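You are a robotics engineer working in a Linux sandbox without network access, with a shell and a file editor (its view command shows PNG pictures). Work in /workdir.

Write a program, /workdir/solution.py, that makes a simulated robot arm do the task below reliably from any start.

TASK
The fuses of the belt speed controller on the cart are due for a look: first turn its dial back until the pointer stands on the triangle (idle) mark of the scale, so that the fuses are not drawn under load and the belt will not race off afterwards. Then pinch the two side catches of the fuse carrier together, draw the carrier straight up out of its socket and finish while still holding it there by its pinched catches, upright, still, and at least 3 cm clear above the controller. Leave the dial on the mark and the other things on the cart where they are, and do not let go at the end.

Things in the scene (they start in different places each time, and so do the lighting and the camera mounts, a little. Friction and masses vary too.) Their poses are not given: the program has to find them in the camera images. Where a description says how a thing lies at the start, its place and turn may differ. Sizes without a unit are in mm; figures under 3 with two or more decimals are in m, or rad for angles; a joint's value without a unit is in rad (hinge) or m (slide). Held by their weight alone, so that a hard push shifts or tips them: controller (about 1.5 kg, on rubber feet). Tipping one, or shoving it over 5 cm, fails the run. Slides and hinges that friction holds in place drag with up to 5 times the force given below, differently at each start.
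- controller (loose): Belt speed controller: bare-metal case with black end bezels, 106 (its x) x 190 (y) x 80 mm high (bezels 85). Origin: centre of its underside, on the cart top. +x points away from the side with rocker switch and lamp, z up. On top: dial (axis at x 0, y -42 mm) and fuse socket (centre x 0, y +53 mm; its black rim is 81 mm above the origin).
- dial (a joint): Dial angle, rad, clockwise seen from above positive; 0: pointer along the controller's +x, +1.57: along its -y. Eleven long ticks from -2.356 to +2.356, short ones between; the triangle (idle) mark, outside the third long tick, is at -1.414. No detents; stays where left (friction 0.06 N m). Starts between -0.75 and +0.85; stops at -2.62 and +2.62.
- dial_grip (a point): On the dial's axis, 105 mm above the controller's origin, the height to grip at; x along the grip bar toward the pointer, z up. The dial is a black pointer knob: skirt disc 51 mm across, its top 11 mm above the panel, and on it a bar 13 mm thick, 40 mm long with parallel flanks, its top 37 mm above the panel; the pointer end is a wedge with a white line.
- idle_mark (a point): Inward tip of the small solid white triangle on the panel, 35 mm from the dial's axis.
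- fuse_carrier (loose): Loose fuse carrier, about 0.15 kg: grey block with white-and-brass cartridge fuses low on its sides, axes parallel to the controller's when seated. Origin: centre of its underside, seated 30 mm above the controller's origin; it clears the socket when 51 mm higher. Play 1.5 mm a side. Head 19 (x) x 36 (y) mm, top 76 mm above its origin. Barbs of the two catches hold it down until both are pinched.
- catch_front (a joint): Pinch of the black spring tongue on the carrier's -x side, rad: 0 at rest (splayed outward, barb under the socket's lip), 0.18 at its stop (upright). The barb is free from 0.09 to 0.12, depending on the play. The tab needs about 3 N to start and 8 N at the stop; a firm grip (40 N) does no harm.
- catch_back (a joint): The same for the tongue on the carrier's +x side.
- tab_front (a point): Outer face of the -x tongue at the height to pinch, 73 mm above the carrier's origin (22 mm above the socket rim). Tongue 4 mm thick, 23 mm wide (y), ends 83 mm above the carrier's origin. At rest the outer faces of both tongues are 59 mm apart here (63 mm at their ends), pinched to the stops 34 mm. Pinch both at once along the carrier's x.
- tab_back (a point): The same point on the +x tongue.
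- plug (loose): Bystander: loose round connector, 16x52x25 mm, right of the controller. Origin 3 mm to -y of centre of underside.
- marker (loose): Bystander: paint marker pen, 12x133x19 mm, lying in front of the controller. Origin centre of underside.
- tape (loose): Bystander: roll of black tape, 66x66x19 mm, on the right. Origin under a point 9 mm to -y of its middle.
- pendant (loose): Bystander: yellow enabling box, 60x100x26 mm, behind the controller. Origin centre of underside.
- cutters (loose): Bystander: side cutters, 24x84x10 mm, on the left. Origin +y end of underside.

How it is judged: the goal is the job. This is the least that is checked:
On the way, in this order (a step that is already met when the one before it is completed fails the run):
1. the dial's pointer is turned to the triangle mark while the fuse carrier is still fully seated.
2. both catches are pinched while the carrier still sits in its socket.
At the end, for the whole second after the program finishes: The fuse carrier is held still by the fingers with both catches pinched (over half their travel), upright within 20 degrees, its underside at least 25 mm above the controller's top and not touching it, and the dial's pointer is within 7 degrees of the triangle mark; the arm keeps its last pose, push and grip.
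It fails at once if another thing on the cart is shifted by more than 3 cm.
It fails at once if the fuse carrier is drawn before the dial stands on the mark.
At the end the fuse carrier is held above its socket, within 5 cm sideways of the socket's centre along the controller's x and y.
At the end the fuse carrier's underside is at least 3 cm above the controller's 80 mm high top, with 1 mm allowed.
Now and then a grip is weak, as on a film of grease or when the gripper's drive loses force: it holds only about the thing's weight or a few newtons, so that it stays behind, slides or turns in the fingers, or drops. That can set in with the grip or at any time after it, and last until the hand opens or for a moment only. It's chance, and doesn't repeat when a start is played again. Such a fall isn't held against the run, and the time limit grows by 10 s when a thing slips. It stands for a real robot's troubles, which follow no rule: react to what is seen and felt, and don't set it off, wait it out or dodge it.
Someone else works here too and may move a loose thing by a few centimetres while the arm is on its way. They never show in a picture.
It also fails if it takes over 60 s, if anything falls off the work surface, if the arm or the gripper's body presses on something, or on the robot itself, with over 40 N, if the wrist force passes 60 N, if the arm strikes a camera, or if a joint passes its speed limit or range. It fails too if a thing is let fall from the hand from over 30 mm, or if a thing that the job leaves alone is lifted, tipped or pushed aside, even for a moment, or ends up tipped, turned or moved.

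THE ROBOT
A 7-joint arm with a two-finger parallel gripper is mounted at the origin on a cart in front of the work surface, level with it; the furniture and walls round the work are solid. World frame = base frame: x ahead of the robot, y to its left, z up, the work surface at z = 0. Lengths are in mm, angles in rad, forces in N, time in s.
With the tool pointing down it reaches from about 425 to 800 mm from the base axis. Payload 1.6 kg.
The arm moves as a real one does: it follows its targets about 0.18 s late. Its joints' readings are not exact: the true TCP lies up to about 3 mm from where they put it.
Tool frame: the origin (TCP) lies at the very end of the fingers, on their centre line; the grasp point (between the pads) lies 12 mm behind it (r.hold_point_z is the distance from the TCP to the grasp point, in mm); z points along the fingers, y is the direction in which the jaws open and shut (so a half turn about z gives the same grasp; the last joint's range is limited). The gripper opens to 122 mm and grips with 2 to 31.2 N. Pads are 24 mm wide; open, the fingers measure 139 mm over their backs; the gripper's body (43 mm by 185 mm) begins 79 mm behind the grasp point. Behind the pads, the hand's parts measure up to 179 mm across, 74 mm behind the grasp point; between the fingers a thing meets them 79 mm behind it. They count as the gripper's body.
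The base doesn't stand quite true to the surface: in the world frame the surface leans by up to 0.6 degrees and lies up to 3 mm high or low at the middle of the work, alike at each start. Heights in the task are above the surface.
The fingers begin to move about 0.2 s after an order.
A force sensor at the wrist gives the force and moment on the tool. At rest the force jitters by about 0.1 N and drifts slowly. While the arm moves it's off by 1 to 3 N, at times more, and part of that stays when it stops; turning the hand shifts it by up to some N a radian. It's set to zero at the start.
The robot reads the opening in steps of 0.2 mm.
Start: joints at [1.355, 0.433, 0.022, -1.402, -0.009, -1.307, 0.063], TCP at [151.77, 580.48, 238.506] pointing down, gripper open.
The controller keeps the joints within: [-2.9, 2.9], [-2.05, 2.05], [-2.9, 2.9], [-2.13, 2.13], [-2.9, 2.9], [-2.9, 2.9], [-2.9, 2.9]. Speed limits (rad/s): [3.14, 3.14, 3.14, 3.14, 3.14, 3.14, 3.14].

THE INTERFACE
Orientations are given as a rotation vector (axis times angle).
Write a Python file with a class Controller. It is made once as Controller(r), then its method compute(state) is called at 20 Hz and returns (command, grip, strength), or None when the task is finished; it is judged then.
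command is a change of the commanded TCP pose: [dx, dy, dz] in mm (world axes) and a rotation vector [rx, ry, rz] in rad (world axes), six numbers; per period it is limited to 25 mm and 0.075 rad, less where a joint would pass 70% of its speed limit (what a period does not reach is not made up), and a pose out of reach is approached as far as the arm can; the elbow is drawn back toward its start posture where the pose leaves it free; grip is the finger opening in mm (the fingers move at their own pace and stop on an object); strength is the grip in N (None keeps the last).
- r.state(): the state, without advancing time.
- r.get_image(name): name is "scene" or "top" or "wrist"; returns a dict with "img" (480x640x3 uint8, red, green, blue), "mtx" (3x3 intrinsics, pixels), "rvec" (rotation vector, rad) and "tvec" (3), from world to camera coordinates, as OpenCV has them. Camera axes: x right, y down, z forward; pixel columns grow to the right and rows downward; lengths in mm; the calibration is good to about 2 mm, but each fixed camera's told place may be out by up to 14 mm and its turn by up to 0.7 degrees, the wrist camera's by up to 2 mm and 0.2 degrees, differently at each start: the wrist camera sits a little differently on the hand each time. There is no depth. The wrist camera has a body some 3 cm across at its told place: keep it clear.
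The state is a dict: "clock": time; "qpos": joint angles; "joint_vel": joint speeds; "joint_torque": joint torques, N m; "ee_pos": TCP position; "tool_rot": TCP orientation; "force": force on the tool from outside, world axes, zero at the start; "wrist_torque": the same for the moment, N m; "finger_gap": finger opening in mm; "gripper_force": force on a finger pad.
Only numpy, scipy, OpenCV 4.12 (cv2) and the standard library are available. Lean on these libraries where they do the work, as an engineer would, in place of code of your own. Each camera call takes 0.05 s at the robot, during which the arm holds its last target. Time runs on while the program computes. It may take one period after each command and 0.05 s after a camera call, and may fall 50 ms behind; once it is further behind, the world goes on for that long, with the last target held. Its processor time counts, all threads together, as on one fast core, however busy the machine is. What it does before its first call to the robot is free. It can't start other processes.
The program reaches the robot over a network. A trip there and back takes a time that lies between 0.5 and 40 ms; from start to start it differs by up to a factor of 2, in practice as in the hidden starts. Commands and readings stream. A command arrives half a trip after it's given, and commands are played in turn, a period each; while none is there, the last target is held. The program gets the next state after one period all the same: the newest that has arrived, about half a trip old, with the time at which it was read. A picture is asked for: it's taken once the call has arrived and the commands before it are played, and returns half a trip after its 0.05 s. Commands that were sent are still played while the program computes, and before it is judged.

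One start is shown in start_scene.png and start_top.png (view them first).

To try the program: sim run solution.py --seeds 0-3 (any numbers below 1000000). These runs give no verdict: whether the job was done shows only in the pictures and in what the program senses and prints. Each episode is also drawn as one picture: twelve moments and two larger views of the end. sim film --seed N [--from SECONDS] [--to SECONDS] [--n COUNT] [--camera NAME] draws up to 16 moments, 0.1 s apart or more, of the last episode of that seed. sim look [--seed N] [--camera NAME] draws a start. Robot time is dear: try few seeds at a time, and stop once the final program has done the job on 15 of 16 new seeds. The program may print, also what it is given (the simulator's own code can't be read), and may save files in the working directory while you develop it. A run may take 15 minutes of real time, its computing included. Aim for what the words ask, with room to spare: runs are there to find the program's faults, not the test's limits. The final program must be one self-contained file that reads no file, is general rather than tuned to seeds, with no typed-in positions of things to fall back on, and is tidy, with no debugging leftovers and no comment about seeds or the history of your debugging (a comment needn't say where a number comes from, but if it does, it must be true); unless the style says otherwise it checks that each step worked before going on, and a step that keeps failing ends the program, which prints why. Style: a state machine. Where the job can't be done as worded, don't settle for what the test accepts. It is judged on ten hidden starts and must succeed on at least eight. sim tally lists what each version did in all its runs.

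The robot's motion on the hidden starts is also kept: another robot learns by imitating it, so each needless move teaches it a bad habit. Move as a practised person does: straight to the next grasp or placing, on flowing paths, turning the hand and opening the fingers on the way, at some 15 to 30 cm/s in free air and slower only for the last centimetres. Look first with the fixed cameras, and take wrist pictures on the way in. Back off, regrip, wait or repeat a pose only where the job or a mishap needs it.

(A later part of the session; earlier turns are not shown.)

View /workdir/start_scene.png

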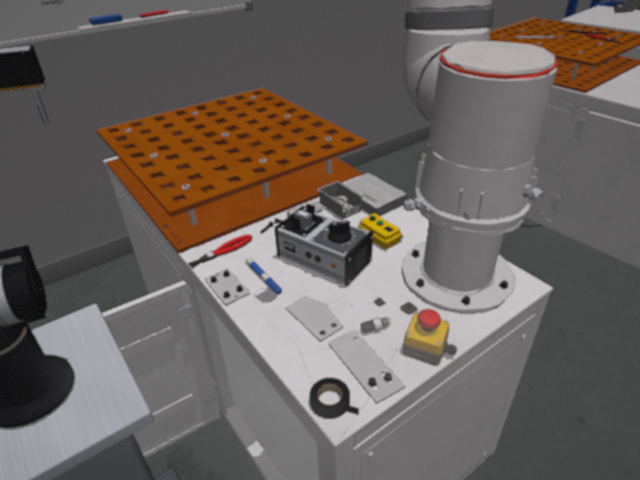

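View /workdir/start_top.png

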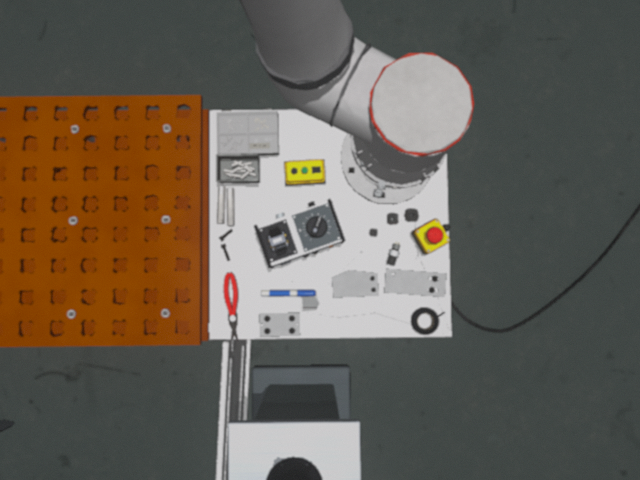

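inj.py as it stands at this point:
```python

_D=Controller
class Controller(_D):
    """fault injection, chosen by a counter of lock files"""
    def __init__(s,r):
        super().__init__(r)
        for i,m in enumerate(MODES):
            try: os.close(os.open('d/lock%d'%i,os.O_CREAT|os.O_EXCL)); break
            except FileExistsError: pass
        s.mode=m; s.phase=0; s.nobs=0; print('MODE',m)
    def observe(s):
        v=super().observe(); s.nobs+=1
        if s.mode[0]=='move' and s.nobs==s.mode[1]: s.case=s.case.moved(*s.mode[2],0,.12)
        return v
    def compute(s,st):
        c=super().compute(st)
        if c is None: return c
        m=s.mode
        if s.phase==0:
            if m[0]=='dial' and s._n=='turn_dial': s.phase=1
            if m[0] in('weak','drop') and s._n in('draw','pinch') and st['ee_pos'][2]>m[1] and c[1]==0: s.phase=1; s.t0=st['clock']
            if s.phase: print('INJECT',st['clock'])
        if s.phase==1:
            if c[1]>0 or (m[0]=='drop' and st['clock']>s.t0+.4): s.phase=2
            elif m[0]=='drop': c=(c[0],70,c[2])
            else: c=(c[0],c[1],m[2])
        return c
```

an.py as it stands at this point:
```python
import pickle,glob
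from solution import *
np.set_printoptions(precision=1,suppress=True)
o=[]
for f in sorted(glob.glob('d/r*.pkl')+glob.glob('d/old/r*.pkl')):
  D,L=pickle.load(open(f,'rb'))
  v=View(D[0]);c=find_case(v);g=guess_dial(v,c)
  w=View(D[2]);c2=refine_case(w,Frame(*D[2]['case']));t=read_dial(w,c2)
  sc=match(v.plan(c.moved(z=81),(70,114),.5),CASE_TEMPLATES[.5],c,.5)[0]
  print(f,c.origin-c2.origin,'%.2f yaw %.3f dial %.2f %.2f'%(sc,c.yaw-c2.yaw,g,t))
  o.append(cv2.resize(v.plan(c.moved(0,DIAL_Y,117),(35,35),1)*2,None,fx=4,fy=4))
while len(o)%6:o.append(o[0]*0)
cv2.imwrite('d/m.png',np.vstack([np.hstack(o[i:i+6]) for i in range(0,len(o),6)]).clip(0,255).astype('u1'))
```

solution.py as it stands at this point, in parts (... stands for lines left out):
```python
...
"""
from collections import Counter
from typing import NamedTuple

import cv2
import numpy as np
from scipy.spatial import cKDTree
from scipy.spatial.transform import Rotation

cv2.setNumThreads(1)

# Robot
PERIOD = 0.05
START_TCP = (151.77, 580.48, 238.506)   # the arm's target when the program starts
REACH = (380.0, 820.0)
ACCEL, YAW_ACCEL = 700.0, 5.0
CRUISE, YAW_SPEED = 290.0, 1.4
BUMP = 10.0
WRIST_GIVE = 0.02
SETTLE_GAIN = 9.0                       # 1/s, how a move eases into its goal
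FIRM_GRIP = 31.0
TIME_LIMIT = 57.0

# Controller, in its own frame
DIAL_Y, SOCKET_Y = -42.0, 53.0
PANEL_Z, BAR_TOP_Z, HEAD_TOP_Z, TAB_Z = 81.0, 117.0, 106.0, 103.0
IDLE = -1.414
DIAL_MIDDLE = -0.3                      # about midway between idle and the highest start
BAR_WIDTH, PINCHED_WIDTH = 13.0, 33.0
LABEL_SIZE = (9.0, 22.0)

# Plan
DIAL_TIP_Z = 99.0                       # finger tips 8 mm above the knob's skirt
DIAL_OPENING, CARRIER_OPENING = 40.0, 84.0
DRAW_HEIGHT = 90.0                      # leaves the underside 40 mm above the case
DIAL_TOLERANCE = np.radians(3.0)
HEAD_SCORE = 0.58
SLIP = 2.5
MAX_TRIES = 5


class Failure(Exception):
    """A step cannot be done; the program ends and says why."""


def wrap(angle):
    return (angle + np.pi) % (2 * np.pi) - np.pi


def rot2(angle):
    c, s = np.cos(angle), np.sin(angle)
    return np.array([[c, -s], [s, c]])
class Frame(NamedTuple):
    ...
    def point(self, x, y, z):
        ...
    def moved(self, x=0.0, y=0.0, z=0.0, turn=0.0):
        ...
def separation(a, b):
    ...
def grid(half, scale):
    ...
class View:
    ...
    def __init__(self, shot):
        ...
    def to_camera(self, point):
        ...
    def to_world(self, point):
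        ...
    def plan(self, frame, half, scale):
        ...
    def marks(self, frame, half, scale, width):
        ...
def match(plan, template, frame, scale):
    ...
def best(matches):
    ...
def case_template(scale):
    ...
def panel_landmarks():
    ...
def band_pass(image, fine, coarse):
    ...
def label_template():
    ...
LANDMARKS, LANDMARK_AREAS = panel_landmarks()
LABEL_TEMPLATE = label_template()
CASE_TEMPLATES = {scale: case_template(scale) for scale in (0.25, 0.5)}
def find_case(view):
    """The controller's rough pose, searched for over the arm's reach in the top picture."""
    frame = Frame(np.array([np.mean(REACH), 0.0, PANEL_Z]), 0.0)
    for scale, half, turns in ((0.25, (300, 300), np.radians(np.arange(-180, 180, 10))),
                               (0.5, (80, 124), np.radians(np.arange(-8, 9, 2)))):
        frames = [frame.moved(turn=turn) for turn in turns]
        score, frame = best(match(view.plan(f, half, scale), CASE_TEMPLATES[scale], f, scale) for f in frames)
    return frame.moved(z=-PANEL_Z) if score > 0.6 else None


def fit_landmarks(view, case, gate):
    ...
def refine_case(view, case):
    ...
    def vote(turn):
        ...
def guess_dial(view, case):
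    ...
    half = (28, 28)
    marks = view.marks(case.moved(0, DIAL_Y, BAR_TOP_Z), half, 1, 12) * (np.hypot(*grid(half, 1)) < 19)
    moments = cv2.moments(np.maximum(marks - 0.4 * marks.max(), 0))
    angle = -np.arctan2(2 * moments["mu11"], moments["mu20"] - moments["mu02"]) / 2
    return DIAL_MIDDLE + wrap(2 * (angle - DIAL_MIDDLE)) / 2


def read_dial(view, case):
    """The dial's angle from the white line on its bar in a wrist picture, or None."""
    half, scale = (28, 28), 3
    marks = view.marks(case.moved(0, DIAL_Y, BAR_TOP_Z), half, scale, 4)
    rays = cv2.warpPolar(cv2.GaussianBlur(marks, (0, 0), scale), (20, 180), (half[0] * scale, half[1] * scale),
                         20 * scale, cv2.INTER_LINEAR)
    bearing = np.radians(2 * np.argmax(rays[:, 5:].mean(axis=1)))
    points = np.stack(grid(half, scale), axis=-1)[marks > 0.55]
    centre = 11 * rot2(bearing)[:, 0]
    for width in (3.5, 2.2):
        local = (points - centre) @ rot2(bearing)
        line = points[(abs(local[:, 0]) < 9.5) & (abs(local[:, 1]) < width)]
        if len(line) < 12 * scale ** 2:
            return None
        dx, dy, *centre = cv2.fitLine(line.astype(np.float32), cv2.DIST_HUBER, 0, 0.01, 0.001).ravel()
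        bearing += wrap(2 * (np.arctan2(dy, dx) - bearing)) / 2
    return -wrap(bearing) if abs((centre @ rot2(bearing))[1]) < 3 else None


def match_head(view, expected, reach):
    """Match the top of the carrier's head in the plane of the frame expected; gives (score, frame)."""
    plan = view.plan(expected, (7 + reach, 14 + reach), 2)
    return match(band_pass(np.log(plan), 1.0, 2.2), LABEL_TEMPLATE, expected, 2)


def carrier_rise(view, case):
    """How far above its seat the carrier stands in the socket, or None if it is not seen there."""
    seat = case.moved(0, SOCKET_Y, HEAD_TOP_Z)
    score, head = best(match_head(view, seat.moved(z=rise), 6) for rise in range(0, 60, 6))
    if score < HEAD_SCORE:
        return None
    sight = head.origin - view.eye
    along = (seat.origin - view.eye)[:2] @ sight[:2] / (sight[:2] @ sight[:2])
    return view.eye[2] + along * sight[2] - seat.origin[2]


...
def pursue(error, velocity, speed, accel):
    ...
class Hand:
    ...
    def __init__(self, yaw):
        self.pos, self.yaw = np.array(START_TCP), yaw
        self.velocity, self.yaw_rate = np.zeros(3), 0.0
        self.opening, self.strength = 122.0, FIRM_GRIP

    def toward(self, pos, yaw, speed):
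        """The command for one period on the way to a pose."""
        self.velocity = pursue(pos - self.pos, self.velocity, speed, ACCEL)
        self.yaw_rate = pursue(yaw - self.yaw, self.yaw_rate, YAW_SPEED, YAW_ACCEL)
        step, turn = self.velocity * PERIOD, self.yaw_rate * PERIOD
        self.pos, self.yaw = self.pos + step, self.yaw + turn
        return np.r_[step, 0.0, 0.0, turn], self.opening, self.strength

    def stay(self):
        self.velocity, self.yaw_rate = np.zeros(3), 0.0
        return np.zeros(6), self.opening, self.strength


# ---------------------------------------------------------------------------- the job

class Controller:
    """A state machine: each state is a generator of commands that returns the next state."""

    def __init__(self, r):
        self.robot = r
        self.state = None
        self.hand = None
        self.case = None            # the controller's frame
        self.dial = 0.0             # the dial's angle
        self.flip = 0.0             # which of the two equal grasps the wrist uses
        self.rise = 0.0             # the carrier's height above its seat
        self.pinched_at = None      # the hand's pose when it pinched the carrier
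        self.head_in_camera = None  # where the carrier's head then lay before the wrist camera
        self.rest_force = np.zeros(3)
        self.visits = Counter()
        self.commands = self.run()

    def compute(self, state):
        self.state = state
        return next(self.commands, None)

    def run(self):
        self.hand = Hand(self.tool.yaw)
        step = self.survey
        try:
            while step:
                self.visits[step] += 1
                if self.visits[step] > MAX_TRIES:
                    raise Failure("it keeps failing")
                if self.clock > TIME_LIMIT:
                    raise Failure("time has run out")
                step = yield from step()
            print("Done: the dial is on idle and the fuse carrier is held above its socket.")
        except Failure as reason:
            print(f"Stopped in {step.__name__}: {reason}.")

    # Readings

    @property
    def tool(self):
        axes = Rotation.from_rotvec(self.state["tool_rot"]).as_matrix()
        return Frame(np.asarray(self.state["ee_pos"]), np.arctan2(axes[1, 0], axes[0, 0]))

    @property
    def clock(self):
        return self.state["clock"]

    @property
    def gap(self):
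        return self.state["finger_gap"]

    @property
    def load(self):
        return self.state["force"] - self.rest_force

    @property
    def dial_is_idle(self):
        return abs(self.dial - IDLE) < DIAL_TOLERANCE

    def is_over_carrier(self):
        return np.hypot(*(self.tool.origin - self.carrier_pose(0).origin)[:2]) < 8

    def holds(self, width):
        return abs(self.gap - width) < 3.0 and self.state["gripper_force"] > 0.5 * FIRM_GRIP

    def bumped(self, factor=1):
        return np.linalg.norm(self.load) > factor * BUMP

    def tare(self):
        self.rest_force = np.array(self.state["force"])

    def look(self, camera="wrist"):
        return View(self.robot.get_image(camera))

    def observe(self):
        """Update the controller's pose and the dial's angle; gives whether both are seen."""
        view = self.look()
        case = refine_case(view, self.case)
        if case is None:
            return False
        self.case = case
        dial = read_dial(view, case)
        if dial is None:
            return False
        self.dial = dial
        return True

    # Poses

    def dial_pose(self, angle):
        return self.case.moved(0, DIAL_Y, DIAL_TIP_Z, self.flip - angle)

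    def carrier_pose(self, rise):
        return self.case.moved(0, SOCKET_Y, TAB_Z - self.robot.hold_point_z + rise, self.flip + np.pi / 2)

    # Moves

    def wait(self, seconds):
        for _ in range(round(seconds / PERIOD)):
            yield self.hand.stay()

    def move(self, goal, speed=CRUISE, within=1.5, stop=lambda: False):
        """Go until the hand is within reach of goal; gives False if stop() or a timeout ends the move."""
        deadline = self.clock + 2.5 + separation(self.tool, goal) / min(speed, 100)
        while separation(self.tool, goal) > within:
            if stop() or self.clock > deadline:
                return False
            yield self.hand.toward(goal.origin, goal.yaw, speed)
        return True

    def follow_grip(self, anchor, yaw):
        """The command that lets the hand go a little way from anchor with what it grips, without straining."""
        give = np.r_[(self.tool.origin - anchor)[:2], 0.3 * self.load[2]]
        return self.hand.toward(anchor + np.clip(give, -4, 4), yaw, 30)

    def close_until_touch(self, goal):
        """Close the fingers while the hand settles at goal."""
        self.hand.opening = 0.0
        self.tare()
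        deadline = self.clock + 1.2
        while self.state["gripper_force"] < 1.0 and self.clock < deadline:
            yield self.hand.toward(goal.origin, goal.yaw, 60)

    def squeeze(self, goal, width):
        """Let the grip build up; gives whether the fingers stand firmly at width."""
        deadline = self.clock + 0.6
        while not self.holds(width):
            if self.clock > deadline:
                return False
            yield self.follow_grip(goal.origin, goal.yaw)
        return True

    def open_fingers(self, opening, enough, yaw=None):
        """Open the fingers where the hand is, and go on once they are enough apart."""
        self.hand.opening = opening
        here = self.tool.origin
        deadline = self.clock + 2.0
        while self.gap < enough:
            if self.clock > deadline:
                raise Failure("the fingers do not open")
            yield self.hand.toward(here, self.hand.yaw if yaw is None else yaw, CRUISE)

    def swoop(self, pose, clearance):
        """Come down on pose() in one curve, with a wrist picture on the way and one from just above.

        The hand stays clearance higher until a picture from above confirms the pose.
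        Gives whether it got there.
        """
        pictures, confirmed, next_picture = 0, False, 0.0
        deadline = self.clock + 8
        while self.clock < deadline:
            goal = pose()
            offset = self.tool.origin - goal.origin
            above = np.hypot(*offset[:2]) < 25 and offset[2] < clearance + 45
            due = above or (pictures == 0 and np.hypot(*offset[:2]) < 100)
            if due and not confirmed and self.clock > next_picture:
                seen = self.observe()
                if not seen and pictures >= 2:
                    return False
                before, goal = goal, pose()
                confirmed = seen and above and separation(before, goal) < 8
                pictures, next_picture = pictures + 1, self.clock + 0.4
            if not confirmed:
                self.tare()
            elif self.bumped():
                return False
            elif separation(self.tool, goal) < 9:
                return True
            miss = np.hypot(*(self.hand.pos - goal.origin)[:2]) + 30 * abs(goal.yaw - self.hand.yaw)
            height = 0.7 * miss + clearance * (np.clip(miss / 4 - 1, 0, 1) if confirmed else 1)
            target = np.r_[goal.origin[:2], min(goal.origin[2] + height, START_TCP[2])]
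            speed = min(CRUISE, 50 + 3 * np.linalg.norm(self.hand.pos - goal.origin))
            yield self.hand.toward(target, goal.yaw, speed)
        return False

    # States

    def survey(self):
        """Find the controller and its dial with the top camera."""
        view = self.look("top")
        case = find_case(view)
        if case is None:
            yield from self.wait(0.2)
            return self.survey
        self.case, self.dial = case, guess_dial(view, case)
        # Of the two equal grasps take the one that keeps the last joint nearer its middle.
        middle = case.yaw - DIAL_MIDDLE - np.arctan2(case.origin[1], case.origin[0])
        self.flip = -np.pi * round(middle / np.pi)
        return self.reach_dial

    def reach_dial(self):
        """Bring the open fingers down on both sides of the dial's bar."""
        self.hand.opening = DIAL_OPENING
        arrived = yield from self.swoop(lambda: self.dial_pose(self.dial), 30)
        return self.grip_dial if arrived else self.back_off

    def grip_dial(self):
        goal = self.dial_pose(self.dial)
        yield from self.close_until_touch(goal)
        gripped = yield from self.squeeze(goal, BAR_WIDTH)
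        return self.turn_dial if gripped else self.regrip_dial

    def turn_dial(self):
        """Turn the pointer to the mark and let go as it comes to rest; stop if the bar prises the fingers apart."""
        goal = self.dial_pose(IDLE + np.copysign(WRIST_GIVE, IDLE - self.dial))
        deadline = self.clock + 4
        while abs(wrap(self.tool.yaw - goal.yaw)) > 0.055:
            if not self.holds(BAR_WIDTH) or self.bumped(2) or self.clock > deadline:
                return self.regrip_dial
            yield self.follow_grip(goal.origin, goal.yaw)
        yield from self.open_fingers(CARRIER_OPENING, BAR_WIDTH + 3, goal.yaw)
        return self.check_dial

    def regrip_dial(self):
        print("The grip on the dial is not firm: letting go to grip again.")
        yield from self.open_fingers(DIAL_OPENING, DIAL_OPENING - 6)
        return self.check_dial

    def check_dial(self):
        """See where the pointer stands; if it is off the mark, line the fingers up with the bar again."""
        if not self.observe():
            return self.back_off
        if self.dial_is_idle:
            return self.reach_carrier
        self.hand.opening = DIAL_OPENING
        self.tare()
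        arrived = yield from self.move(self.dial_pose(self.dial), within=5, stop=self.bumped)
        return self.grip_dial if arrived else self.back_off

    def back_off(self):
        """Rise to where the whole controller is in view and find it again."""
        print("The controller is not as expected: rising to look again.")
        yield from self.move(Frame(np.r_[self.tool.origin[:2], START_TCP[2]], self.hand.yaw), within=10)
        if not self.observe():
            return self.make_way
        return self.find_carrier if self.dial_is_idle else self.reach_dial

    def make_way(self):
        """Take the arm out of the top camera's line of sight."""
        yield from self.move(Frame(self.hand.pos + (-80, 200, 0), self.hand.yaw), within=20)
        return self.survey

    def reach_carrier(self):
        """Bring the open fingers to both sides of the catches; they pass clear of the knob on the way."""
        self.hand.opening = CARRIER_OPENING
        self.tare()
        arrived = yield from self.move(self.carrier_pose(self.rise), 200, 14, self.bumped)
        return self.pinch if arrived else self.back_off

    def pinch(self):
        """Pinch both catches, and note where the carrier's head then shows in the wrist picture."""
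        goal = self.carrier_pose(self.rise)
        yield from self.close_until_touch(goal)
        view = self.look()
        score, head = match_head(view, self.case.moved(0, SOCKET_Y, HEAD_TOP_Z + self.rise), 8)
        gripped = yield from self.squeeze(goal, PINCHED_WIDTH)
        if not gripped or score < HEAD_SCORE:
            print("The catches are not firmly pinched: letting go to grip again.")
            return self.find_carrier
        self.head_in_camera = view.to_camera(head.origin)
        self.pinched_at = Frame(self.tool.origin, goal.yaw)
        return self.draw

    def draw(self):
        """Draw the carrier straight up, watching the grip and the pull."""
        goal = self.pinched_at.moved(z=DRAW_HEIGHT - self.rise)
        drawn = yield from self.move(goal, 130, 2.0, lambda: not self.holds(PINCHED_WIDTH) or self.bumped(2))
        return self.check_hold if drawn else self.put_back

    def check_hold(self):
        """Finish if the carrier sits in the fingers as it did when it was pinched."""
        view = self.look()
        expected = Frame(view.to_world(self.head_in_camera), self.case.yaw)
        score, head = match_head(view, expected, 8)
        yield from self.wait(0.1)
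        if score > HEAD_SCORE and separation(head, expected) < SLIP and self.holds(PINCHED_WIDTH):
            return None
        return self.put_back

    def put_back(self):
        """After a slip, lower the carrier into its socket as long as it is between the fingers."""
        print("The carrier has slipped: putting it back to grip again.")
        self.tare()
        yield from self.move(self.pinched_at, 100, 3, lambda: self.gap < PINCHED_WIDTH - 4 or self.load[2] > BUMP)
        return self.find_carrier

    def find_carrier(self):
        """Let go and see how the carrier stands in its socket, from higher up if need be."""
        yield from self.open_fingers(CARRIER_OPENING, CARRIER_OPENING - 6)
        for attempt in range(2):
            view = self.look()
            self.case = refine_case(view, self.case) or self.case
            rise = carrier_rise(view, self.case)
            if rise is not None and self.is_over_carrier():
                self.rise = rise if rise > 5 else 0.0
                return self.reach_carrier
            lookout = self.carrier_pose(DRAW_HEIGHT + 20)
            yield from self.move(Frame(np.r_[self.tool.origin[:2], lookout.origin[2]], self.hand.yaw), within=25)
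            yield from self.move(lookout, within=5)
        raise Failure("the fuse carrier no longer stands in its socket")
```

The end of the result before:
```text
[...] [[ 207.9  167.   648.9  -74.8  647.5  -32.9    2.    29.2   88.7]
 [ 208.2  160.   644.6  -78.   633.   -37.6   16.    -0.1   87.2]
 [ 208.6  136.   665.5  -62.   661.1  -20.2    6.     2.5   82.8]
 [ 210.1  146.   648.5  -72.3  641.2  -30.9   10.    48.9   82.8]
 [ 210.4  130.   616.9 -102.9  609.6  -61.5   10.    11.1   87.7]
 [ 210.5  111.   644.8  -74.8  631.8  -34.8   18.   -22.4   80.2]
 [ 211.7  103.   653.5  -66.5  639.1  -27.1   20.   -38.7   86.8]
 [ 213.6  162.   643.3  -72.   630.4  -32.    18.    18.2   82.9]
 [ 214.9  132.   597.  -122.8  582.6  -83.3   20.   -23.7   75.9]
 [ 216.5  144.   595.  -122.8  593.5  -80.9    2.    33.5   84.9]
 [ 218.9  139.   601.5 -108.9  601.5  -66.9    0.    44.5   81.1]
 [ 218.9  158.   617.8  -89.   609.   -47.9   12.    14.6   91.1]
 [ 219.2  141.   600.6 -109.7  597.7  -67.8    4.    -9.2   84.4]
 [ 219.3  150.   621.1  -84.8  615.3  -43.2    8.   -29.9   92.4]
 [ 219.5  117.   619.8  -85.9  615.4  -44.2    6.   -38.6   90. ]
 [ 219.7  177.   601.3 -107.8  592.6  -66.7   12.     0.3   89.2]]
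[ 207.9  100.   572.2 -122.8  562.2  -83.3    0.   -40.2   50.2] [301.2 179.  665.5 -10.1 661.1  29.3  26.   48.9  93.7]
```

```bash
cd /workdir; python3 - <<'E'
s=open('solution.py').read()
# constants
a=s.index('# Robot\n');b=s.index('class Failure')
s=s[:a]+'''# Robot
PERIOD = 0.05
START_TCP = (151.77, 580.48, 238.506)   # the arm's target when the program starts
MID_REACH = 612.0
CRUISE, ACCEL = 290.0, 700.0
YAW_SPEED, YAW_ACCEL = 1.4, 5.0
SETTLE_GAIN = 9.0                       # 1/s, how a move eases into its goal
WRIST_GIVE = 0.02                       # how far the hand stays behind when it turns the dial
FIRM_GRIP = 31.0
BUMP = 10.0                             # a force that means the hand has met something

# Speed controller, in its own frame
DIAL_Y, SOCKET_Y = -42.0, 53.0
PANEL_Z, BAR_TOP_Z, HEAD_TOP_Z, TAB_Z = 81.0, 117.0, 106.0, 103.0
IDLE = -1.414
DIAL_MIDDLE = -0.3                      # about midway between idle and the highest start
BAR_WIDTH, PINCHED_WIDTH = 13.0, 33.0   # finger gaps in a firm grip
LABEL_SIZE = (9.0, 22.0)

# Plan
DIAL_TIP_Z = 99.0                       # finger tips 8 mm above the knob's skirt
DIAL_HOVER = 30.0                       # this much higher they clear the knob and the catches
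DIAL_OPENING, CARRIER_OPENING = 40.0, 84.0
DIAL_TOLERANCE = np.radians(3.0)
DRAW_RISE = 90.0                        # rises count from the carrier's seat; this is 40 mm above the case
GUIDED_RISE = 38.0                      # up to here the socket still guides the carrier
SET_DOWN_RISE = 18.0                    # just above where splayed barbs land on the socket's lip
LABEL_SCORE = 0.58
SLIP = 2.5                              # shift of the label in the hand that counts as a slip
MAX_TRIES = 5
TIME_LIMIT = 57.0


'''+s[b:]
s=s.replace("np.mean(REACH)","MID_REACH").replace("HEAD_SCORE","LABEL_SCORE")
s=s.replace('''    def stay(self):
''','''    def retreat(self, pos):
        """The command that takes the target back toward pos at once, to stop a push."""
        step = (pos - self.pos) * min(1.0, 12 / max(np.linalg.norm(pos - self.pos), 1e-9))
        self.pos, self.velocity, self.yaw_rate = self.pos + step, np.zeros(3), 0.0
        return np.r_[step, 0.0, 0.0, 0.0], self.opening, self.strength

    def stay(self):
''')
s=s.replace("self.opening, self.strength = 122.0, FIRM_GRIP","self.opening = 122.0").replace("self.opening, self.strength\n","self.opening, FIRM_GRIP\n")
a=s.index('class Controller')
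s=s[:a]+'''class Controller:
    """A state machine: each state is a generator of commands that returns the next state.

    survey -> reach_dial -> grip_dial -> turn_dial -> check_dial -> reach_carrier -> pinch
    -> draw -> check_hold.  The other states recover from mishaps.
    """

    def __init__(self, r):
        self.robot = r
        self.state = None
        self.hand = None
        self.case = None            # the speed controller's frame
        self.case_is_rough = True   # only the top camera has seen it
        self.dial = 0.0             # the dial's angle
        self.flip = 0.0             # which of the two equal grasps the wrist uses
        self.rise = 0.0             # how high above its seat the carrier stands
        self.seat = None            # the hand's pose that would seat the pinched carrier
        self.head_in_camera = None  # where the pinched carrier's head lay before the wrist camera
        self.rest_force = np.zeros(3)
        self.commands = self.run()

    def compute(self, state):
        self.state = state
        return next(self.commands, None)

    def run(self):
        self.hand = Hand(self.tool.yaw)
        step, visits = self.survey, Counter()
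        try:
            while step:
                visits[step] += 1
                if visits[step] > MAX_TRIES:
                    raise Failure("it keeps failing")
                if self.clock > TIME_LIMIT:
                    raise Failure("time has run out")
                step = yield from step()
            print("Done: the dial is on idle and the fuse carrier is held above its socket.")
        except Failure as reason:
            print(f"Stopped in {step.__name__}: {reason}.")

    # Readings

    @property
    def clock(self):
        return self.state["clock"]

    @property
    def tool(self):
        axes = Rotation.from_rotvec(self.state["tool_rot"]).as_matrix()
        return Frame(np.asarray(self.state["ee_pos"]), np.arctan2(axes[1, 0], axes[0, 0]))

    @property
    def gap(self):
        return self.state["finger_gap"]

    @property
    def load(self):
        return self.state["force"] - self.rest_force

    def tare(self):
        self.rest_force = np.array(self.state["force"])

    def bumped(self):
        return np.linalg.norm(self.load) > BUMP

    def holds(self, width):
        return abs(self.gap - width) < 3.0 and self.state["gripper_force"] > 0.5 * FIRM_GRIP

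    def carrier_lost(self):
        return self.gap < PINCHED_WIDTH - 4.0

    def dial_is_idle(self):
        return abs(self.dial - IDLE) < DIAL_TOLERANCE

    def distance_aside(self, pose):
        return np.hypot(*(self.tool.origin - pose.origin)[:2])

    # Pictures

    def look(self, camera="wrist"):
        return View(self.robot.get_image(camera))

    def observe_dial(self):
        """Update the controller's pose and the dial's angle; gives whether both are seen."""
        view = self.look()
        case = refine_case(view, self.case)
        if case is None:
            return False
        self.case, self.case_is_rough = case, False
        dial = read_dial(view, case)
        if dial is None:
            return False
        self.dial = dial
        return True

    def observe_carrier(self):
        """Update the controller's pose and the carrier's rise; gives whether it is seen in its socket."""
        view = self.look()
        self.case = refine_case(view, self.case) or self.case
        rise = carrier_rise(view, self.case)
        if rise is None:
            return False
        self.rise = rise if rise > 5 else 0.0
        return True

    # Poses of the hand

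    def dial_pose(self, angle):
        return self.case.moved(0, DIAL_Y, DIAL_TIP_Z, self.flip - angle)

    def carrier_pose(self, rise):
        return self.case.moved(0, SOCKET_Y, TAB_Z - self.robot.hold_point_z + rise, self.flip + np.pi / 2)

    def straight_up(self, height):
        return Frame(np.r_[self.tool.origin[:2], max(height, self.tool.origin[2])], self.hand.yaw)

    # Moves

    def wait(self, seconds):
        for _ in range(round(seconds / PERIOD)):
            yield self.hand.stay()

    def halt(self):
        """Take the target, which runs ahead, back to where the hand is."""
        here = self.tool.origin
        while np.linalg.norm(self.hand.pos - here) > 1:
            yield self.hand.retreat(here)

    def move(self, goal, speed=CRUISE, within=2.0, stop=lambda: False):
        """Go until the hand is within reach of goal; gives False if stop() or a timeout halts it."""
        deadline = self.clock + 2.5 + separation(self.tool, goal) / min(speed, 100)
        while separation(self.tool, goal) > within:
            if stop() or self.clock > deadline:
                yield from self.halt()
                return False
            yield self.hand.toward(goal.origin, goal.yaw, speed)
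        return True

    def follow_grip(self, goal):
        """The command that lets the hand give a little from goal, so as not to strain what it grips."""
        give = np.r_[(self.tool.origin - goal.origin)[:2], 0.3 * self.load[2]]
        return self.hand.toward(goal.origin + np.clip(give, -4, 4), goal.yaw, 30)

    def close_until_touch(self, goal):
        """Close the fingers while the hand settles at goal."""
        self.hand.opening = 0.0
        self.tare()
        deadline = self.clock + 1.2
        while self.state["gripper_force"] < 1.0 and self.clock < deadline:
            yield self.hand.toward(goal.origin, goal.yaw, 60)

    def squeeze(self, goal, width):
        """Let the grip build up; gives whether the fingers stand firmly at width."""
        deadline = self.clock + 0.6
        while not self.holds(width):
            if self.clock > deadline:
                return False
            yield self.follow_grip(goal)
        return True

    def open_fingers(self, opening, enough, yaw):
        """Open the fingers while the hand comes to rest at yaw; go on once they are enough apart."""
        self.hand.opening = opening
        here, deadline = self.hand.pos, self.clock + 2.0
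        while self.gap < enough:
            if self.clock > deadline:
                raise Failure("the fingers do not open")
            yield self.hand.toward(here, yaw, 30)

    def swoop(self, goal, may_land):
        """The command that brings the hand down on goal in one curve, or to DIAL_HOVER above it."""
        aside = (self.hand.pos - goal.origin)[:2]
        miss = np.hypot(*aside) + 30 * abs(goal.yaw - self.hand.yaw)
        height = 0.7 * miss + DIAL_HOVER * (np.clip(miss / 4 - 1, 0, 1) if may_land else 1)
        speed = min(CRUISE, 50 + 3 * np.linalg.norm(self.hand.pos - goal.origin))
        return self.hand.toward(np.r_[goal.origin[:2], min(goal.origin[2] + height, START_TCP[2])], goal.yaw, speed)

    # States of the job

    def survey(self):
        """Find the controller and its dial with the top camera."""
        view = self.look("top")
        case = find_case(view)
        if case is None:
            yield from self.wait(0.2)
            return self.survey
        self.case, self.case_is_rough, self.dial = case, True, guess_dial(view, case)
        # Of the two equal grasps take the one that keeps the last joint nearer its middle.
        middle = case.yaw - DIAL_MIDDLE - np.arctan2(case.origin[1], case.origin[0])
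        self.flip = -np.pi * round(middle / np.pi)
        return self.reach_dial

    def reach_dial(self):
        """Come down astride the dial's bar, with a wrist picture on the way and one from just above."""
        self.hand.opening = DIAL_OPENING
        # There is little room beyond the dial, so stop short of it as long as its place is only roughly known.
        short = np.r_[(self.hand.pos - self.case.origin)[:2], 0]
        short *= 18 / max(np.linalg.norm(short), 18)
        pictures, confirmed = 0, False
        next_picture, deadline = 0.0, self.clock + 8
        while self.clock < deadline:
            goal = self.dial_pose(self.dial)
            aside, height = self.distance_aside(goal), self.tool.origin[2] - goal.origin[2]
            above = aside < 25 and height < DIAL_HOVER + 45
            due = above or (aside < 100 and (pictures == 0 or self.case_is_rough))
            if due and not confirmed and self.clock > next_picture:
                seen = self.observe_dial()
                if not seen and pictures >= 3:
                    break
                before, goal = goal, self.dial_pose(self.dial)
                confirmed = seen and above and separation(before, goal) < 8
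                pictures, next_picture = pictures + 1, self.clock + 0.4
            if not confirmed:
                self.tare()
            elif self.bumped():
                break
            elif separation(self.tool, goal) < 9:
                return self.grip_dial
            yield self.swoop(Frame(goal.origin + short * self.case_is_rough, goal.yaw), confirmed)
        return self.back_off

    def grip_dial(self):
        goal = self.dial_pose(self.dial)
        yield from self.close_until_touch(goal)
        gripped = yield from self.squeeze(goal, BAR_WIDTH)
        return self.turn_dial if gripped else self.release_dial

    def turn_dial(self):
        """Turn the pointer to the mark and let go as it comes to rest; stop if the grip gives way."""
        goal = self.dial_pose(IDLE + np.copysign(WRIST_GIVE, IDLE - self.dial))
        deadline = self.clock + 4
        while abs(wrap(self.tool.yaw - goal.yaw)) > 0.055:
            if not self.holds(BAR_WIDTH) or np.linalg.norm(self.load) > 2.5 * BUMP or self.clock > deadline:
                return self.release_dial
            yield self.follow_grip(goal)
        yield from self.open_fingers(CARRIER_OPENING, BAR_WIDTH + 3, goal.yaw)
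        return self.check_dial

    def check_dial(self):
        """See where the pointer stands; if it is off the mark, line the fingers up with the bar again."""
        if not any(self.observe_dial() for _ in range(2)):
            return self.back_off
        goal = self.dial_pose(self.dial)
        if self.distance_aside(goal) > 10 or separation(self.tool, goal) > 28:
            return self.back_off
        if self.dial_is_idle():
            return self.reach_carrier
        self.hand.opening = DIAL_OPENING
        self.tare()
        arrived = yield from self.move(goal, within=5, stop=self.bumped)
        return self.grip_dial if arrived else self.back_off

    def reach_carrier(self):
        """Bring the open fingers to both sides of the catches; from the dial they get there on the level."""
        self.hand.opening = CARRIER_OPENING
        self.tare()
        arrived = yield from self.move(self.carrier_pose(self.rise), 200, 14, self.bumped)
        return self.pinch if arrived else self.back_off

    def pinch(self):
        """Pinch both catches, and note where the carrier's head then shows in the wrist picture."""
        goal = self.carrier_pose(self.rise)
        yield from self.close_until_touch(goal)
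        view = self.look()
        score, head = match_head(view, self.case.moved(0, SOCKET_Y, HEAD_TOP_Z + self.rise), 8)
        gripped = yield from self.squeeze(goal, PINCHED_WIDTH)
        if not gripped or score < LABEL_SCORE:
            print("The catches are not firmly pinched: letting go to grip again.")
            return self.find_carrier
        self.head_in_camera = view.to_camera(head.origin)
        self.seat = Frame(self.tool.origin - (0, 0, self.rise), goal.yaw)
        return self.draw

    def draw(self):
        """Draw the carrier straight up.

        A grip that weakens stops the draw only while the socket guides the carrier: the arm
        sways as it turns back, and just above the rim that would make the carrier miss the socket.
        """
        def must_stop():
            guided = self.hand.pos[2] < self.seat.origin[2] + GUIDED_RISE
            stuck = self.load[2] < -0.8 * BUMP
            return self.carrier_lost() or stuck or (guided and not self.holds(PINCHED_WIDTH))

        drawn = yield from self.move(self.seat.moved(z=DRAW_RISE), 120, stop=must_stop)
        return self.check_hold if drawn else self.put_back

    def check_hold(self):
        """Finish if, at rest, the carrier sits in the fingers as it did when it was pinched."""
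        yield from self.wait(0.15)
        view = self.look()
        expected = Frame(view.to_world(self.head_in_camera), self.case.yaw)
        score, head = match_head(view, expected, 8)
        yield self.hand.stay()
        if score > LABEL_SCORE and separation(head, expected) < SLIP and self.holds(PINCHED_WIDTH):
            return None
        return self.put_back

    # States after a mishap

    def release_dial(self):
        print("The grip on the dial is not firm: letting go to grip again.")
        yield from self.open_fingers(DIAL_OPENING, DIAL_OPENING - 6, self.hand.yaw)
        return self.check_dial

    def back_off(self):
        """Rise to where the whole controller is in view and find it again."""
        print("The controller is not as expected: rising to look again.")
        yield from self.halt()
        yield from self.move(self.straight_up(START_TCP[2]), within=8)
        if not self.observe_dial():
            return self.make_way
        return self.find_carrier if self.dial_is_idle() else self.reach_dial

    def make_way(self):
        """Swing the arm out of the top camera's line of sight."""
        yield from self.move(Frame(np.r_[rot2(0.45) @ self.hand.pos[:2], self.hand.pos[2]], self.hand.yaw), within=20)
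        return self.survey

    def put_back(self):
        """Lower the carrier into its socket, as long as it is still between the fingers."""
        print("The carrier is not held as it should be: gripping it again.")
        if self.carrier_lost() or self.tool.origin[2] < self.seat.origin[2] + GUIDED_RISE:
            return self.find_carrier
        self.tare()
        yield from self.move(self.seat.moved(z=SET_DOWN_RISE), 50, 4,
                             lambda: self.carrier_lost() or self.load[2] > 0.7 * BUMP)
        if self.carrier_lost() or self.tool.origin[2] < self.seat.origin[2] + GUIDED_RISE:
            return self.find_carrier
        # It has met the rim, where it would topple if let go.
        return self.draw

    def find_carrier(self):
        """Let go and see how the carrier stands in its socket, from higher up if need be."""
        if self.carrier_lost():
            # Shut fingers may be between the catches, and would spread them on opening.
            yield from self.move(self.straight_up(self.carrier_pose(50).origin[2]), within=6)
        yield from self.open_fingers(CARRIER_OPENING, CARRIER_OPENING - 6, self.hand.yaw)
        if self.observe_carrier() and self.distance_aside(self.carrier_pose(0)) < 7:
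            return self.reach_carrier
        yield from self.move(self.straight_up(self.carrier_pose(DRAW_RISE).origin[2]), within=10)
        self.observe_carrier()
        yield from self.move(self.carrier_pose(DRAW_RISE), within=4)
        if not self.observe_carrier():
            raise Failure("the fuse carrier no longer stands in its socket")
        return self.reach_carrier
'''
open('solution.py','w').write(s)
for f in('devtail.py','inj.py'):
    t=open(f).read().replace('def observe(','def observe_dial(').replace('().observe(','().observe_dial(');open(f,'w').write(t)
E
. ./inj.sh; inj 15-20 "[('move',1,(-30,25)),('weak',96,3.),('weak',110,3.),('weak',125,1.),('drop',150),('weak',178,3.)]"
```

```text
seed 15: ran (13.52 s)
  peaks (forces smoothed over 0.04 s; joint_speed as a share of its limit): {'wrist_N': 9.54, 'joint_speed': 0.45}
  printed:
    MODE ('weak', 125, 1.0)
    0.00 reach_dial gap 122.0 F [0. 0. 0.]
      obs 2.92 False [599.9 -40.2  -2.4] 0.019 dial -0.344 tcp [549.  -5. 215.] cpu 0.051
      obs 3.40 False [599.5 -39.    0.5] 0.02 dial -0.344 tcp [590. -61. 162.] cpu 0.034
      obs 3.83 True [598.7 -37.5   1.7] 0.024 dial -0.349 tcp [603. -80. 135.] cpu 0.028
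    4.42 grip_dial gap 40.1 F [ 0.2 -0.5  1.9]
    4.88 turn_dial gap 12.9 F [ 0.7 -0.4  3.1]
      obs 6.42 True [598.2 -38.8   1.6] 0.022 dial -1.405 tcp [600. -81.  98.] cpu 0.025
    6.42 reach_carrier gap 19.4 F [0.2 0.2 1.6]
    7.26 pinch gap 84.0 F [0.3 0.6 1.7]
      head 0.81 [-0.5 -0. ]
    7.84 draw gap 32.5 F [ 0.4  0.5 10.1]
    INJECT 8.3917
    The carrier is not held as it should be: gripping it again.
    8.74 find_carrier gap 1.9 F [ 0.3 -0.1  3. ]
      rise 8.66303272085139
    9.44 reach_carrier gap 80.4 F [0.1 0.  1.9]
    10.12 pinch gap 84.0 F [-0.5 -0.2  1.8]
      head 0.81 [-0.5 -0. ]
    10.71 draw gap 32.7 F [ 0.3 -0.1 -0.2]
    11.91 check_hold gap 32.7 F [ 0.1 -0.1  0.1]
      head 0.86 [0.  0.5]
    Done: the dial is on idle and the fuse carrier is held above its socket.
    12.19 end gap 32.7 F [ 0.2 -0.3  0.2]
    d/r9219195871.pkl
seed 16: ran (11.16 s)
  peaks (forces smoothed over 0.04 s; joint_speed as a share of its limit): {'wrist_N': 8.9, 'joint_speed': 0.4}
  printed:
    MODE ('move', 1, (-30, 25))
    0.00 reach_dial gap 122.0 F [0. 0. 0.]
      obs 2.87 True [632.7  10.9   0.7] 0.159 dial 0.342 tcp [573.  30. 217.] cpu 0.044
      obs 3.30 True [633.   10.7   0.8] 0.159 dial 0.341 tcp [612. -10. 164.] cpu 0.034
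      obs 3.88 True [633.1  10.7   0.9] 0.158 dial 0.34 tcp [626. -17. 135.] cpu 0.025
    4.52 grip_dial gap 40.1 F [-0.7 -0.1  2. ]
    4.97 turn_dial gap 12.9 F [-0.3  0.2  3.5]
      obs 6.97 True [635.1   9.3   0.6] 0.159 dial -1.418 tcp [641. -33.  97.] cpu 0.048
    6.97 reach_carrier gap 19.6 F [ 0.3 -0.4  1.5]
    7.80 pinch gap 84.0 F [-0.2 -0.1  1.3]
      head 0.90 [-0.5 -0.5]
    8.34 draw gap 32.3 F [ 1.  -0.4  7.2]
    9.54 check_hold gap 32.5 F [ 0.1 -0.  -0.2]
      head 0.86 [0. 0.]
    Done: the dial is on idle and the fuse carrier is held above its socket.
    9.82 end gap 32.5 F [ 0.1 -0.1 -0.1]
    d/r9219183102.pkl
seed 17: ran (11.83 s)
  peaks (forces smoothed over 0.04 s; joint_speed as a share of its limit): {'wrist_N': 9.0, 'joint_speed': 0.39}
  printed:
    MODE ('weak', 96, 3.0)
    0.00 reach_dial gap 122.0 F [0. 0. 0.]
      obs 2.92 True [622.7 -47.9   0.9] 0.167 dial -0.179 tcp [557.  -4. 220.] cpu 0.051
      obs 3.45 True [623.  -47.7   1.4] 0.167 dial -0.172 tcp [613. -71. 166.] cpu 0.050
    4.08 grip_dial gap 40.1 F [0.5 0.4 1. ]
    4.53 turn_dial gap 12.9 F [-0.3  0.3  3.7]
      obs 6.17 True [622.5 -46.8   1.1] 0.167 dial -1.411 tcp [630. -89.  98.] cpu 0.032
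    6.17 reach_carrier gap 20.7 F [0.6 0.9 0.8]
    6.95 pinch gap 84.0 F [1.4 0.8 1.3]
      head 0.96 [0. 0.]
    7.53 draw gap 32.5 F [-0.4  0.5  6.8]
    INJECT 7.825
    The carrier is not held as it should be: gripping it again.
    7.97 find_carrier gap 61.4 F [-0.3  0.7  0.4]
      rise 14.185935633661018
    8.53 pinch gap 81.7 F [0.1 0.2 1.9]
      head 0.94 [1. 0.]
    9.18 draw gap 32.5 F [ 0.4  0.3 -0. ]
    10.23 check_hold gap 32.5 F [0.2 0.1 0. ]
      head 0.92 [0.  0.5]
    Done: the dial is on idle and the fuse carrier is held above its socket.
    10.51 end gap 32.5 F [ 0.3 -0.  -0.2]
    d/r9219181867.pkl
seed 18: ran (14.81 s)
  peaks (forces smoothed over 0.04 s; joint_speed as a share of its limit): {'wrist_N': 8.43, 'joint_speed': 0.4}
  printed:
    MODE ('weak', 110, 3.0)
    0.00 reach_dial gap 122.0 F [0. 0. 0.]
      obs 2.87 True [611.5 -19.7   0.5] 0.039 dial 0.222 tcp [562.  22. 217.] cpu 0.056
      obs 3.40 True [611.2 -19.6   1. ] 0.038 dial 0.227 tcp [605. -45. 159.] cpu 0.047
    3.98 grip_dial gap 40.1 F [ 0.4 -0.2  1.3]
    4.42 turn_dial gap 12.9 F [ 0.3 -0.4  3.6]
      obs 6.38 True [613.3 -19.8   1.1] 0.042 dial -1.406 tcp [614. -62.  97.] cpu 0.026
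    6.38 reach_carrier gap 19.4 F [-0.  -0.1  0.9]
    7.21 pinch gap 84.0 F [-0.3  1.7  2.1]
      head 0.96 [ 0.5 -0. ]
    7.79 draw gap 32.5 F [-0.2 -0.2  8.8]
    INJECT 8.2417
    8.99 check_hold gap 59.5 F [ 0.4 -0.6 -0. ]
      head 0.97 [-0.  1.]
    The carrier is not held as it should be: gripping it again.
    9.28 put_back gap 59.5 F [ 0.5 -0.2  0.2]
    10.88 find_carrier gap 59.5 F [ 0.4 -0.3  0.4]
      rise 11.697882858051003
    11.43 pinch gap 81.3 F [ 0.1 -0.2  1.7]
      head 0.97 [ 1.5 -0. ]
    12.09 draw gap 32.5 F [ 0.4  0.1 -0.9]
    13.19 check_hold gap 32.5 F [ 0.3 -0.3 -0.1]
      head 0.98 [0.5 0.5]
    Done: the dial is on idle and the fuse carrier is held above its socket.
    13.47 end gap 32.5 F [-0.  -0.4 -0.2]
    d/r9219191044.pkl
seed 19: ran (14.62 s)
  peaks (forces smoothed over 0.04 s; joint_speed as a share of its limit): {'wrist_N': 10.18, 'joint_speed': 0.46}
  printed:
    MODE ('drop', 150)
    0.00 reach_dial gap 122.0 F [0. 0. 0.]
      obs 2.77 False [609.9  24.8  -1.4] 0.028 dial -0.155 tcp [564.  64. 213.] cpu 0.038
      obs 3.32 False [609.9  24.9   0.5] 0.025 dial -0.155 tcp [607.  -1. 158.] cpu 0.024
      obs 3.76 True [609.   26.7   0.4] 0.028 dial -0.157 tcp [611. -17. 132.] cpu 0.024
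    4.36 grip_dial gap 40.1 F [ 0.4 -0.1  1.6]
    4.81 turn_dial gap 12.9 F [0.1 0.1 2.6]
      obs 6.51 True [609.1  25.6   0.1] 0.027 dial -1.404 tcp [611. -17.  97.] cpu 0.028
    6.51 reach_carrier gap 18.2 F [0.7 0.5 0.9]
    7.35 pinch gap 84.0 F [-0.   0.8  1.5]
      head 0.93 [-0.5  0. ]
    7.90 draw gap 32.5 F [-1.1 -0.1  6.9]
    INJECT 8.7
    9.10 check_hold gap 55.5 F [ 0.3 -0.  -0.5]
      head 0.25 [1.5 2.5]
    The carrier is not held as it should be: gripping it again.
    9.39 put_back gap 69.9 F [ 0.2 -0.   1.3]
    9.79 find_carrier gap 3.4 F [ 0.3 -0.1  2. ]
      rise 6.363567227166442
    10.49 reach_carrier gap 79.6 F [ 0.  -0.1  1.2]
    11.33 pinch gap 84.0 F [0.5 0.6 1.1]
      head 0.85 [-1. -1.]
    11.88 draw gap 32.5 F [0.1 0.3 0.1]
    12.98 check_hold gap 32.7 F [ 0.4  0.4 -0.6]
      head 0.90 [0.5 0.5]
    Done: the dial is on idle and the fuse carrier is held above its socket.
    13.28 end gap 32.7 F [ 0.4  0.3 -0.2]
    d/r9219211533.pkl
seed 20: ran (15.14 s)
  peaks (forces smoothed over 0.04 s; joint_speed as a share of its limit): {'wrist_N': 8.16, 'joint_speed': 0.41}
  printed:
    MODE ('weak', 178, 3.0)
    0.00 reach_dial gap 122.0 F [0. 0. 0.]
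      obs 2.92 True [629.8  -3.8   0.7] 0.238 dial 0.723 tcp [578.  16. 217.] cpu 0.026
      obs 3.41 True [630.1  -4.2   1.2] 0.238 dial 0.72 tcp [627. -31. 162.] cpu 0.028
    3.99 grip_dial gap 40.1 F [1.1 0.2 1.4]
    4.44 turn_dial gap 12.9 F [0.9 0.1 4.1]
      obs 6.74 True [631.7  -4.1   0.6] 0.239 dial -1.405 tcp [640. -46.  97.] cpu 0.027
    6.74 reach_carrier gap 19.4 F [0.1 1.  0.9]
    7.58 pinch gap 84.0 F [0.1 2.6 1.1]
      head 0.93 [0. 0.]
    8.12 draw gap 32.5 F [0.  0.1 6.9]
    INJECT 9.1667
    9.32 check_hold gap 58.9 F [-0.   0.2  0.4]
      head 0.94 [0.  0.5]
    The carrier is not held as it should be: gripping it again.
    9.60 put_back gap 59.7 F [0.3 0.1 0.4]
    11.20 find_carrier gap 59.7 F [0.  0.2 0.9]
      rise 12.322739451072664
    11.75 pinch gap 81.3 F [0.2 0.3 1.9]
      head 0.93 [1.5 0.5]
    12.43 draw gap 32.5 F [ 0.   0.2 -0.3]
    13.53 check_hold gap 32.5 F [-0.1  0.1  0.5]
      head 0.84 [0.5 0.5]
    Done: the dial is on idle and the fuse carrier is held above its socket.
    13.81 end gap 32.5 F [0.1 0.2 0.3]
    d/r9219208596.pkl
6 run
```

```bash
cd /workdir; python3 - <<'E'
s=open('solution.py').read()
a=s.index('def read_dial');b=s.index('def match_head')
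s=s[:a]+'''def read_dial(view, case):
    """The dial's angle from the white line on its bar in a wrist picture, or None."""
    half, scale = 28, 3
    marks = view.marks(case.moved(0, DIAL_Y, BAR_TOP_Z), (half, half), scale, 9)
    rays = cv2.warpPolar(cv2.GaussianBlur(marks, (0, 0), scale), (22, 180), (half * scale, half * scale),
                         22 * scale, cv2.INTER_LINEAR)
    brightness = np.percentile(rays[:, 3:21], 15, axis=1) + rays[:, 3:21].mean(axis=1)
    bearing = np.radians(2 * np.argmax(brightness))
    # Follow the middle of the line, which motion blur widens but does not turn.
    along, across = grid((7, 6), scale)
    for _ in range(2):
        strip = case.moved(0, DIAL_Y, BAR_TOP_Z, bearing).moved(x=11)
        shade = np.log(cv2.GaussianBlur(view.plan(strip, (7, 6), scale), (0, 0), 1.0))
        contrast = shade.max(axis=0) - shade.min(axis=0)
        if np.median(contrast) < 0.4:
            return None
        weight = np.maximum(shade - shade.max(axis=0) + 0.4 * contrast, 1e-6)
        middle = (weight * across).sum(axis=0) / weight.sum(axis=0)
        slope, offset = siegelslopes(middle, along[0])
        bearing += np.arctan(slope)
    straight = np.median(abs(middle - offset - slope * along[0])) < 0.3
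    return -wrap(bearing) if straight and abs(offset) < 3 else None


'''+s[b:]
s=s.replace("import Rotation\n","import Rotation\nfrom scipy.stats import siegelslopes\n")
open('solution.py','w').write(s)
E
cat > an.py <<'E'
import pickle,glob,time
from solution import *
np.set_printoptions(precision=3,suppress=True,linewidth=170)
rng=np.random.default_rng(0)
bad=n=0;wrong=0
for f in sorted(glob.glob('d/r*.pkl')+glob.glob('d/old/r*.pkl')):
  D,L=pickle.load(open(f,'rb'))
  out=[]
  for d in D[1:]:
    if d['step'] not in('reach_dial','turn_dial','regrip_dial'):continue
    w=View(d);c=refine_case(w,Frame(*d['case']));t0=time.time();t=c and read_dial(w,c);t0=time.time()-t0
    out.append(np.nan if t is None else t)
    for k in range(3):
      img=d['img'].astype('f4')*rng.uniform(.6,1.3)+rng.uniform(0,30)+rng.normal(0,3,d['img'].shape)
      K=np.zeros((9,9),'f4');a=rng.uniform(0,3.14);l=rng.uniform(0,3);cv2.line(K,(round(4+l*np.cos(a)),round(4+l*np.sin(a))),(round(4-l*np.cos(a)),round(4-l*np.sin(a))),1)
      w=View(dict(d,img=cv2.filter2D(img,-1,K/K.sum()).clip(0,255).astype('u1')))
      c2=refine_case(w,c.moved(*rng.uniform(-45,45,2),0,rng.uniform(-.3,.3)));t2=c2 and read_dial(w,c2);n+=1
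      if t2 is None: bad+=1;out.append(9 if c2 else 8)
      elif separation(c,c2)>2.5 or abs(t2-t)>.03: wrong+=1;print('WRONG',d['step'],separation(c,c2),t2-t)
  print(f,np.array(out),'%.3f'%t0)
print(n,bad,wrong)
E
python3 an.py
```

```text
d/old/r9218316679.pkl [-0.19  -0.188 -1.395] 0.003
d/old/r9218321244.pkl [-0.492 -0.484 -1.394] 0.003
d/old/r9218324498.pkl [-0.579 -0.576 -1.391] 0.003
d/old/r9218343346.pkl [-0.701 -0.697 -1.395] 0.003
d/r9218437595.pkl [-0.529 -0.528 -1.404] 0.003
d/r9218438642.pkl [ 0.645  0.646 -1.401] 0.003
d/r9218441150.pkl [ 0.248  0.256 -1.415] 0.003
d/r9218445767.pkl [ 0.24   0.238 -1.419] 0.003
d/r9218457782.pkl [-0.215 -0.214 -1.417] 0.004
d/r9218465412.pkl [ 0.637  8.     0.638 -1.416] 0.003
d/r9218469564.pkl [-0.096 -0.097 -1.418] 0.003
Traceback (most recent call last):
  File "/workdir/an.py", line 19, in <module>
    elif separation(c,c2)>2.5 or abs(t2-t)>.03: wrong+=1;print('WRONG',d['step'],separation(c,c2),t2-t)
                                     ~~^~
TypeError: unsupported operand type(s) for -: 'float' and 'NoneType'
```

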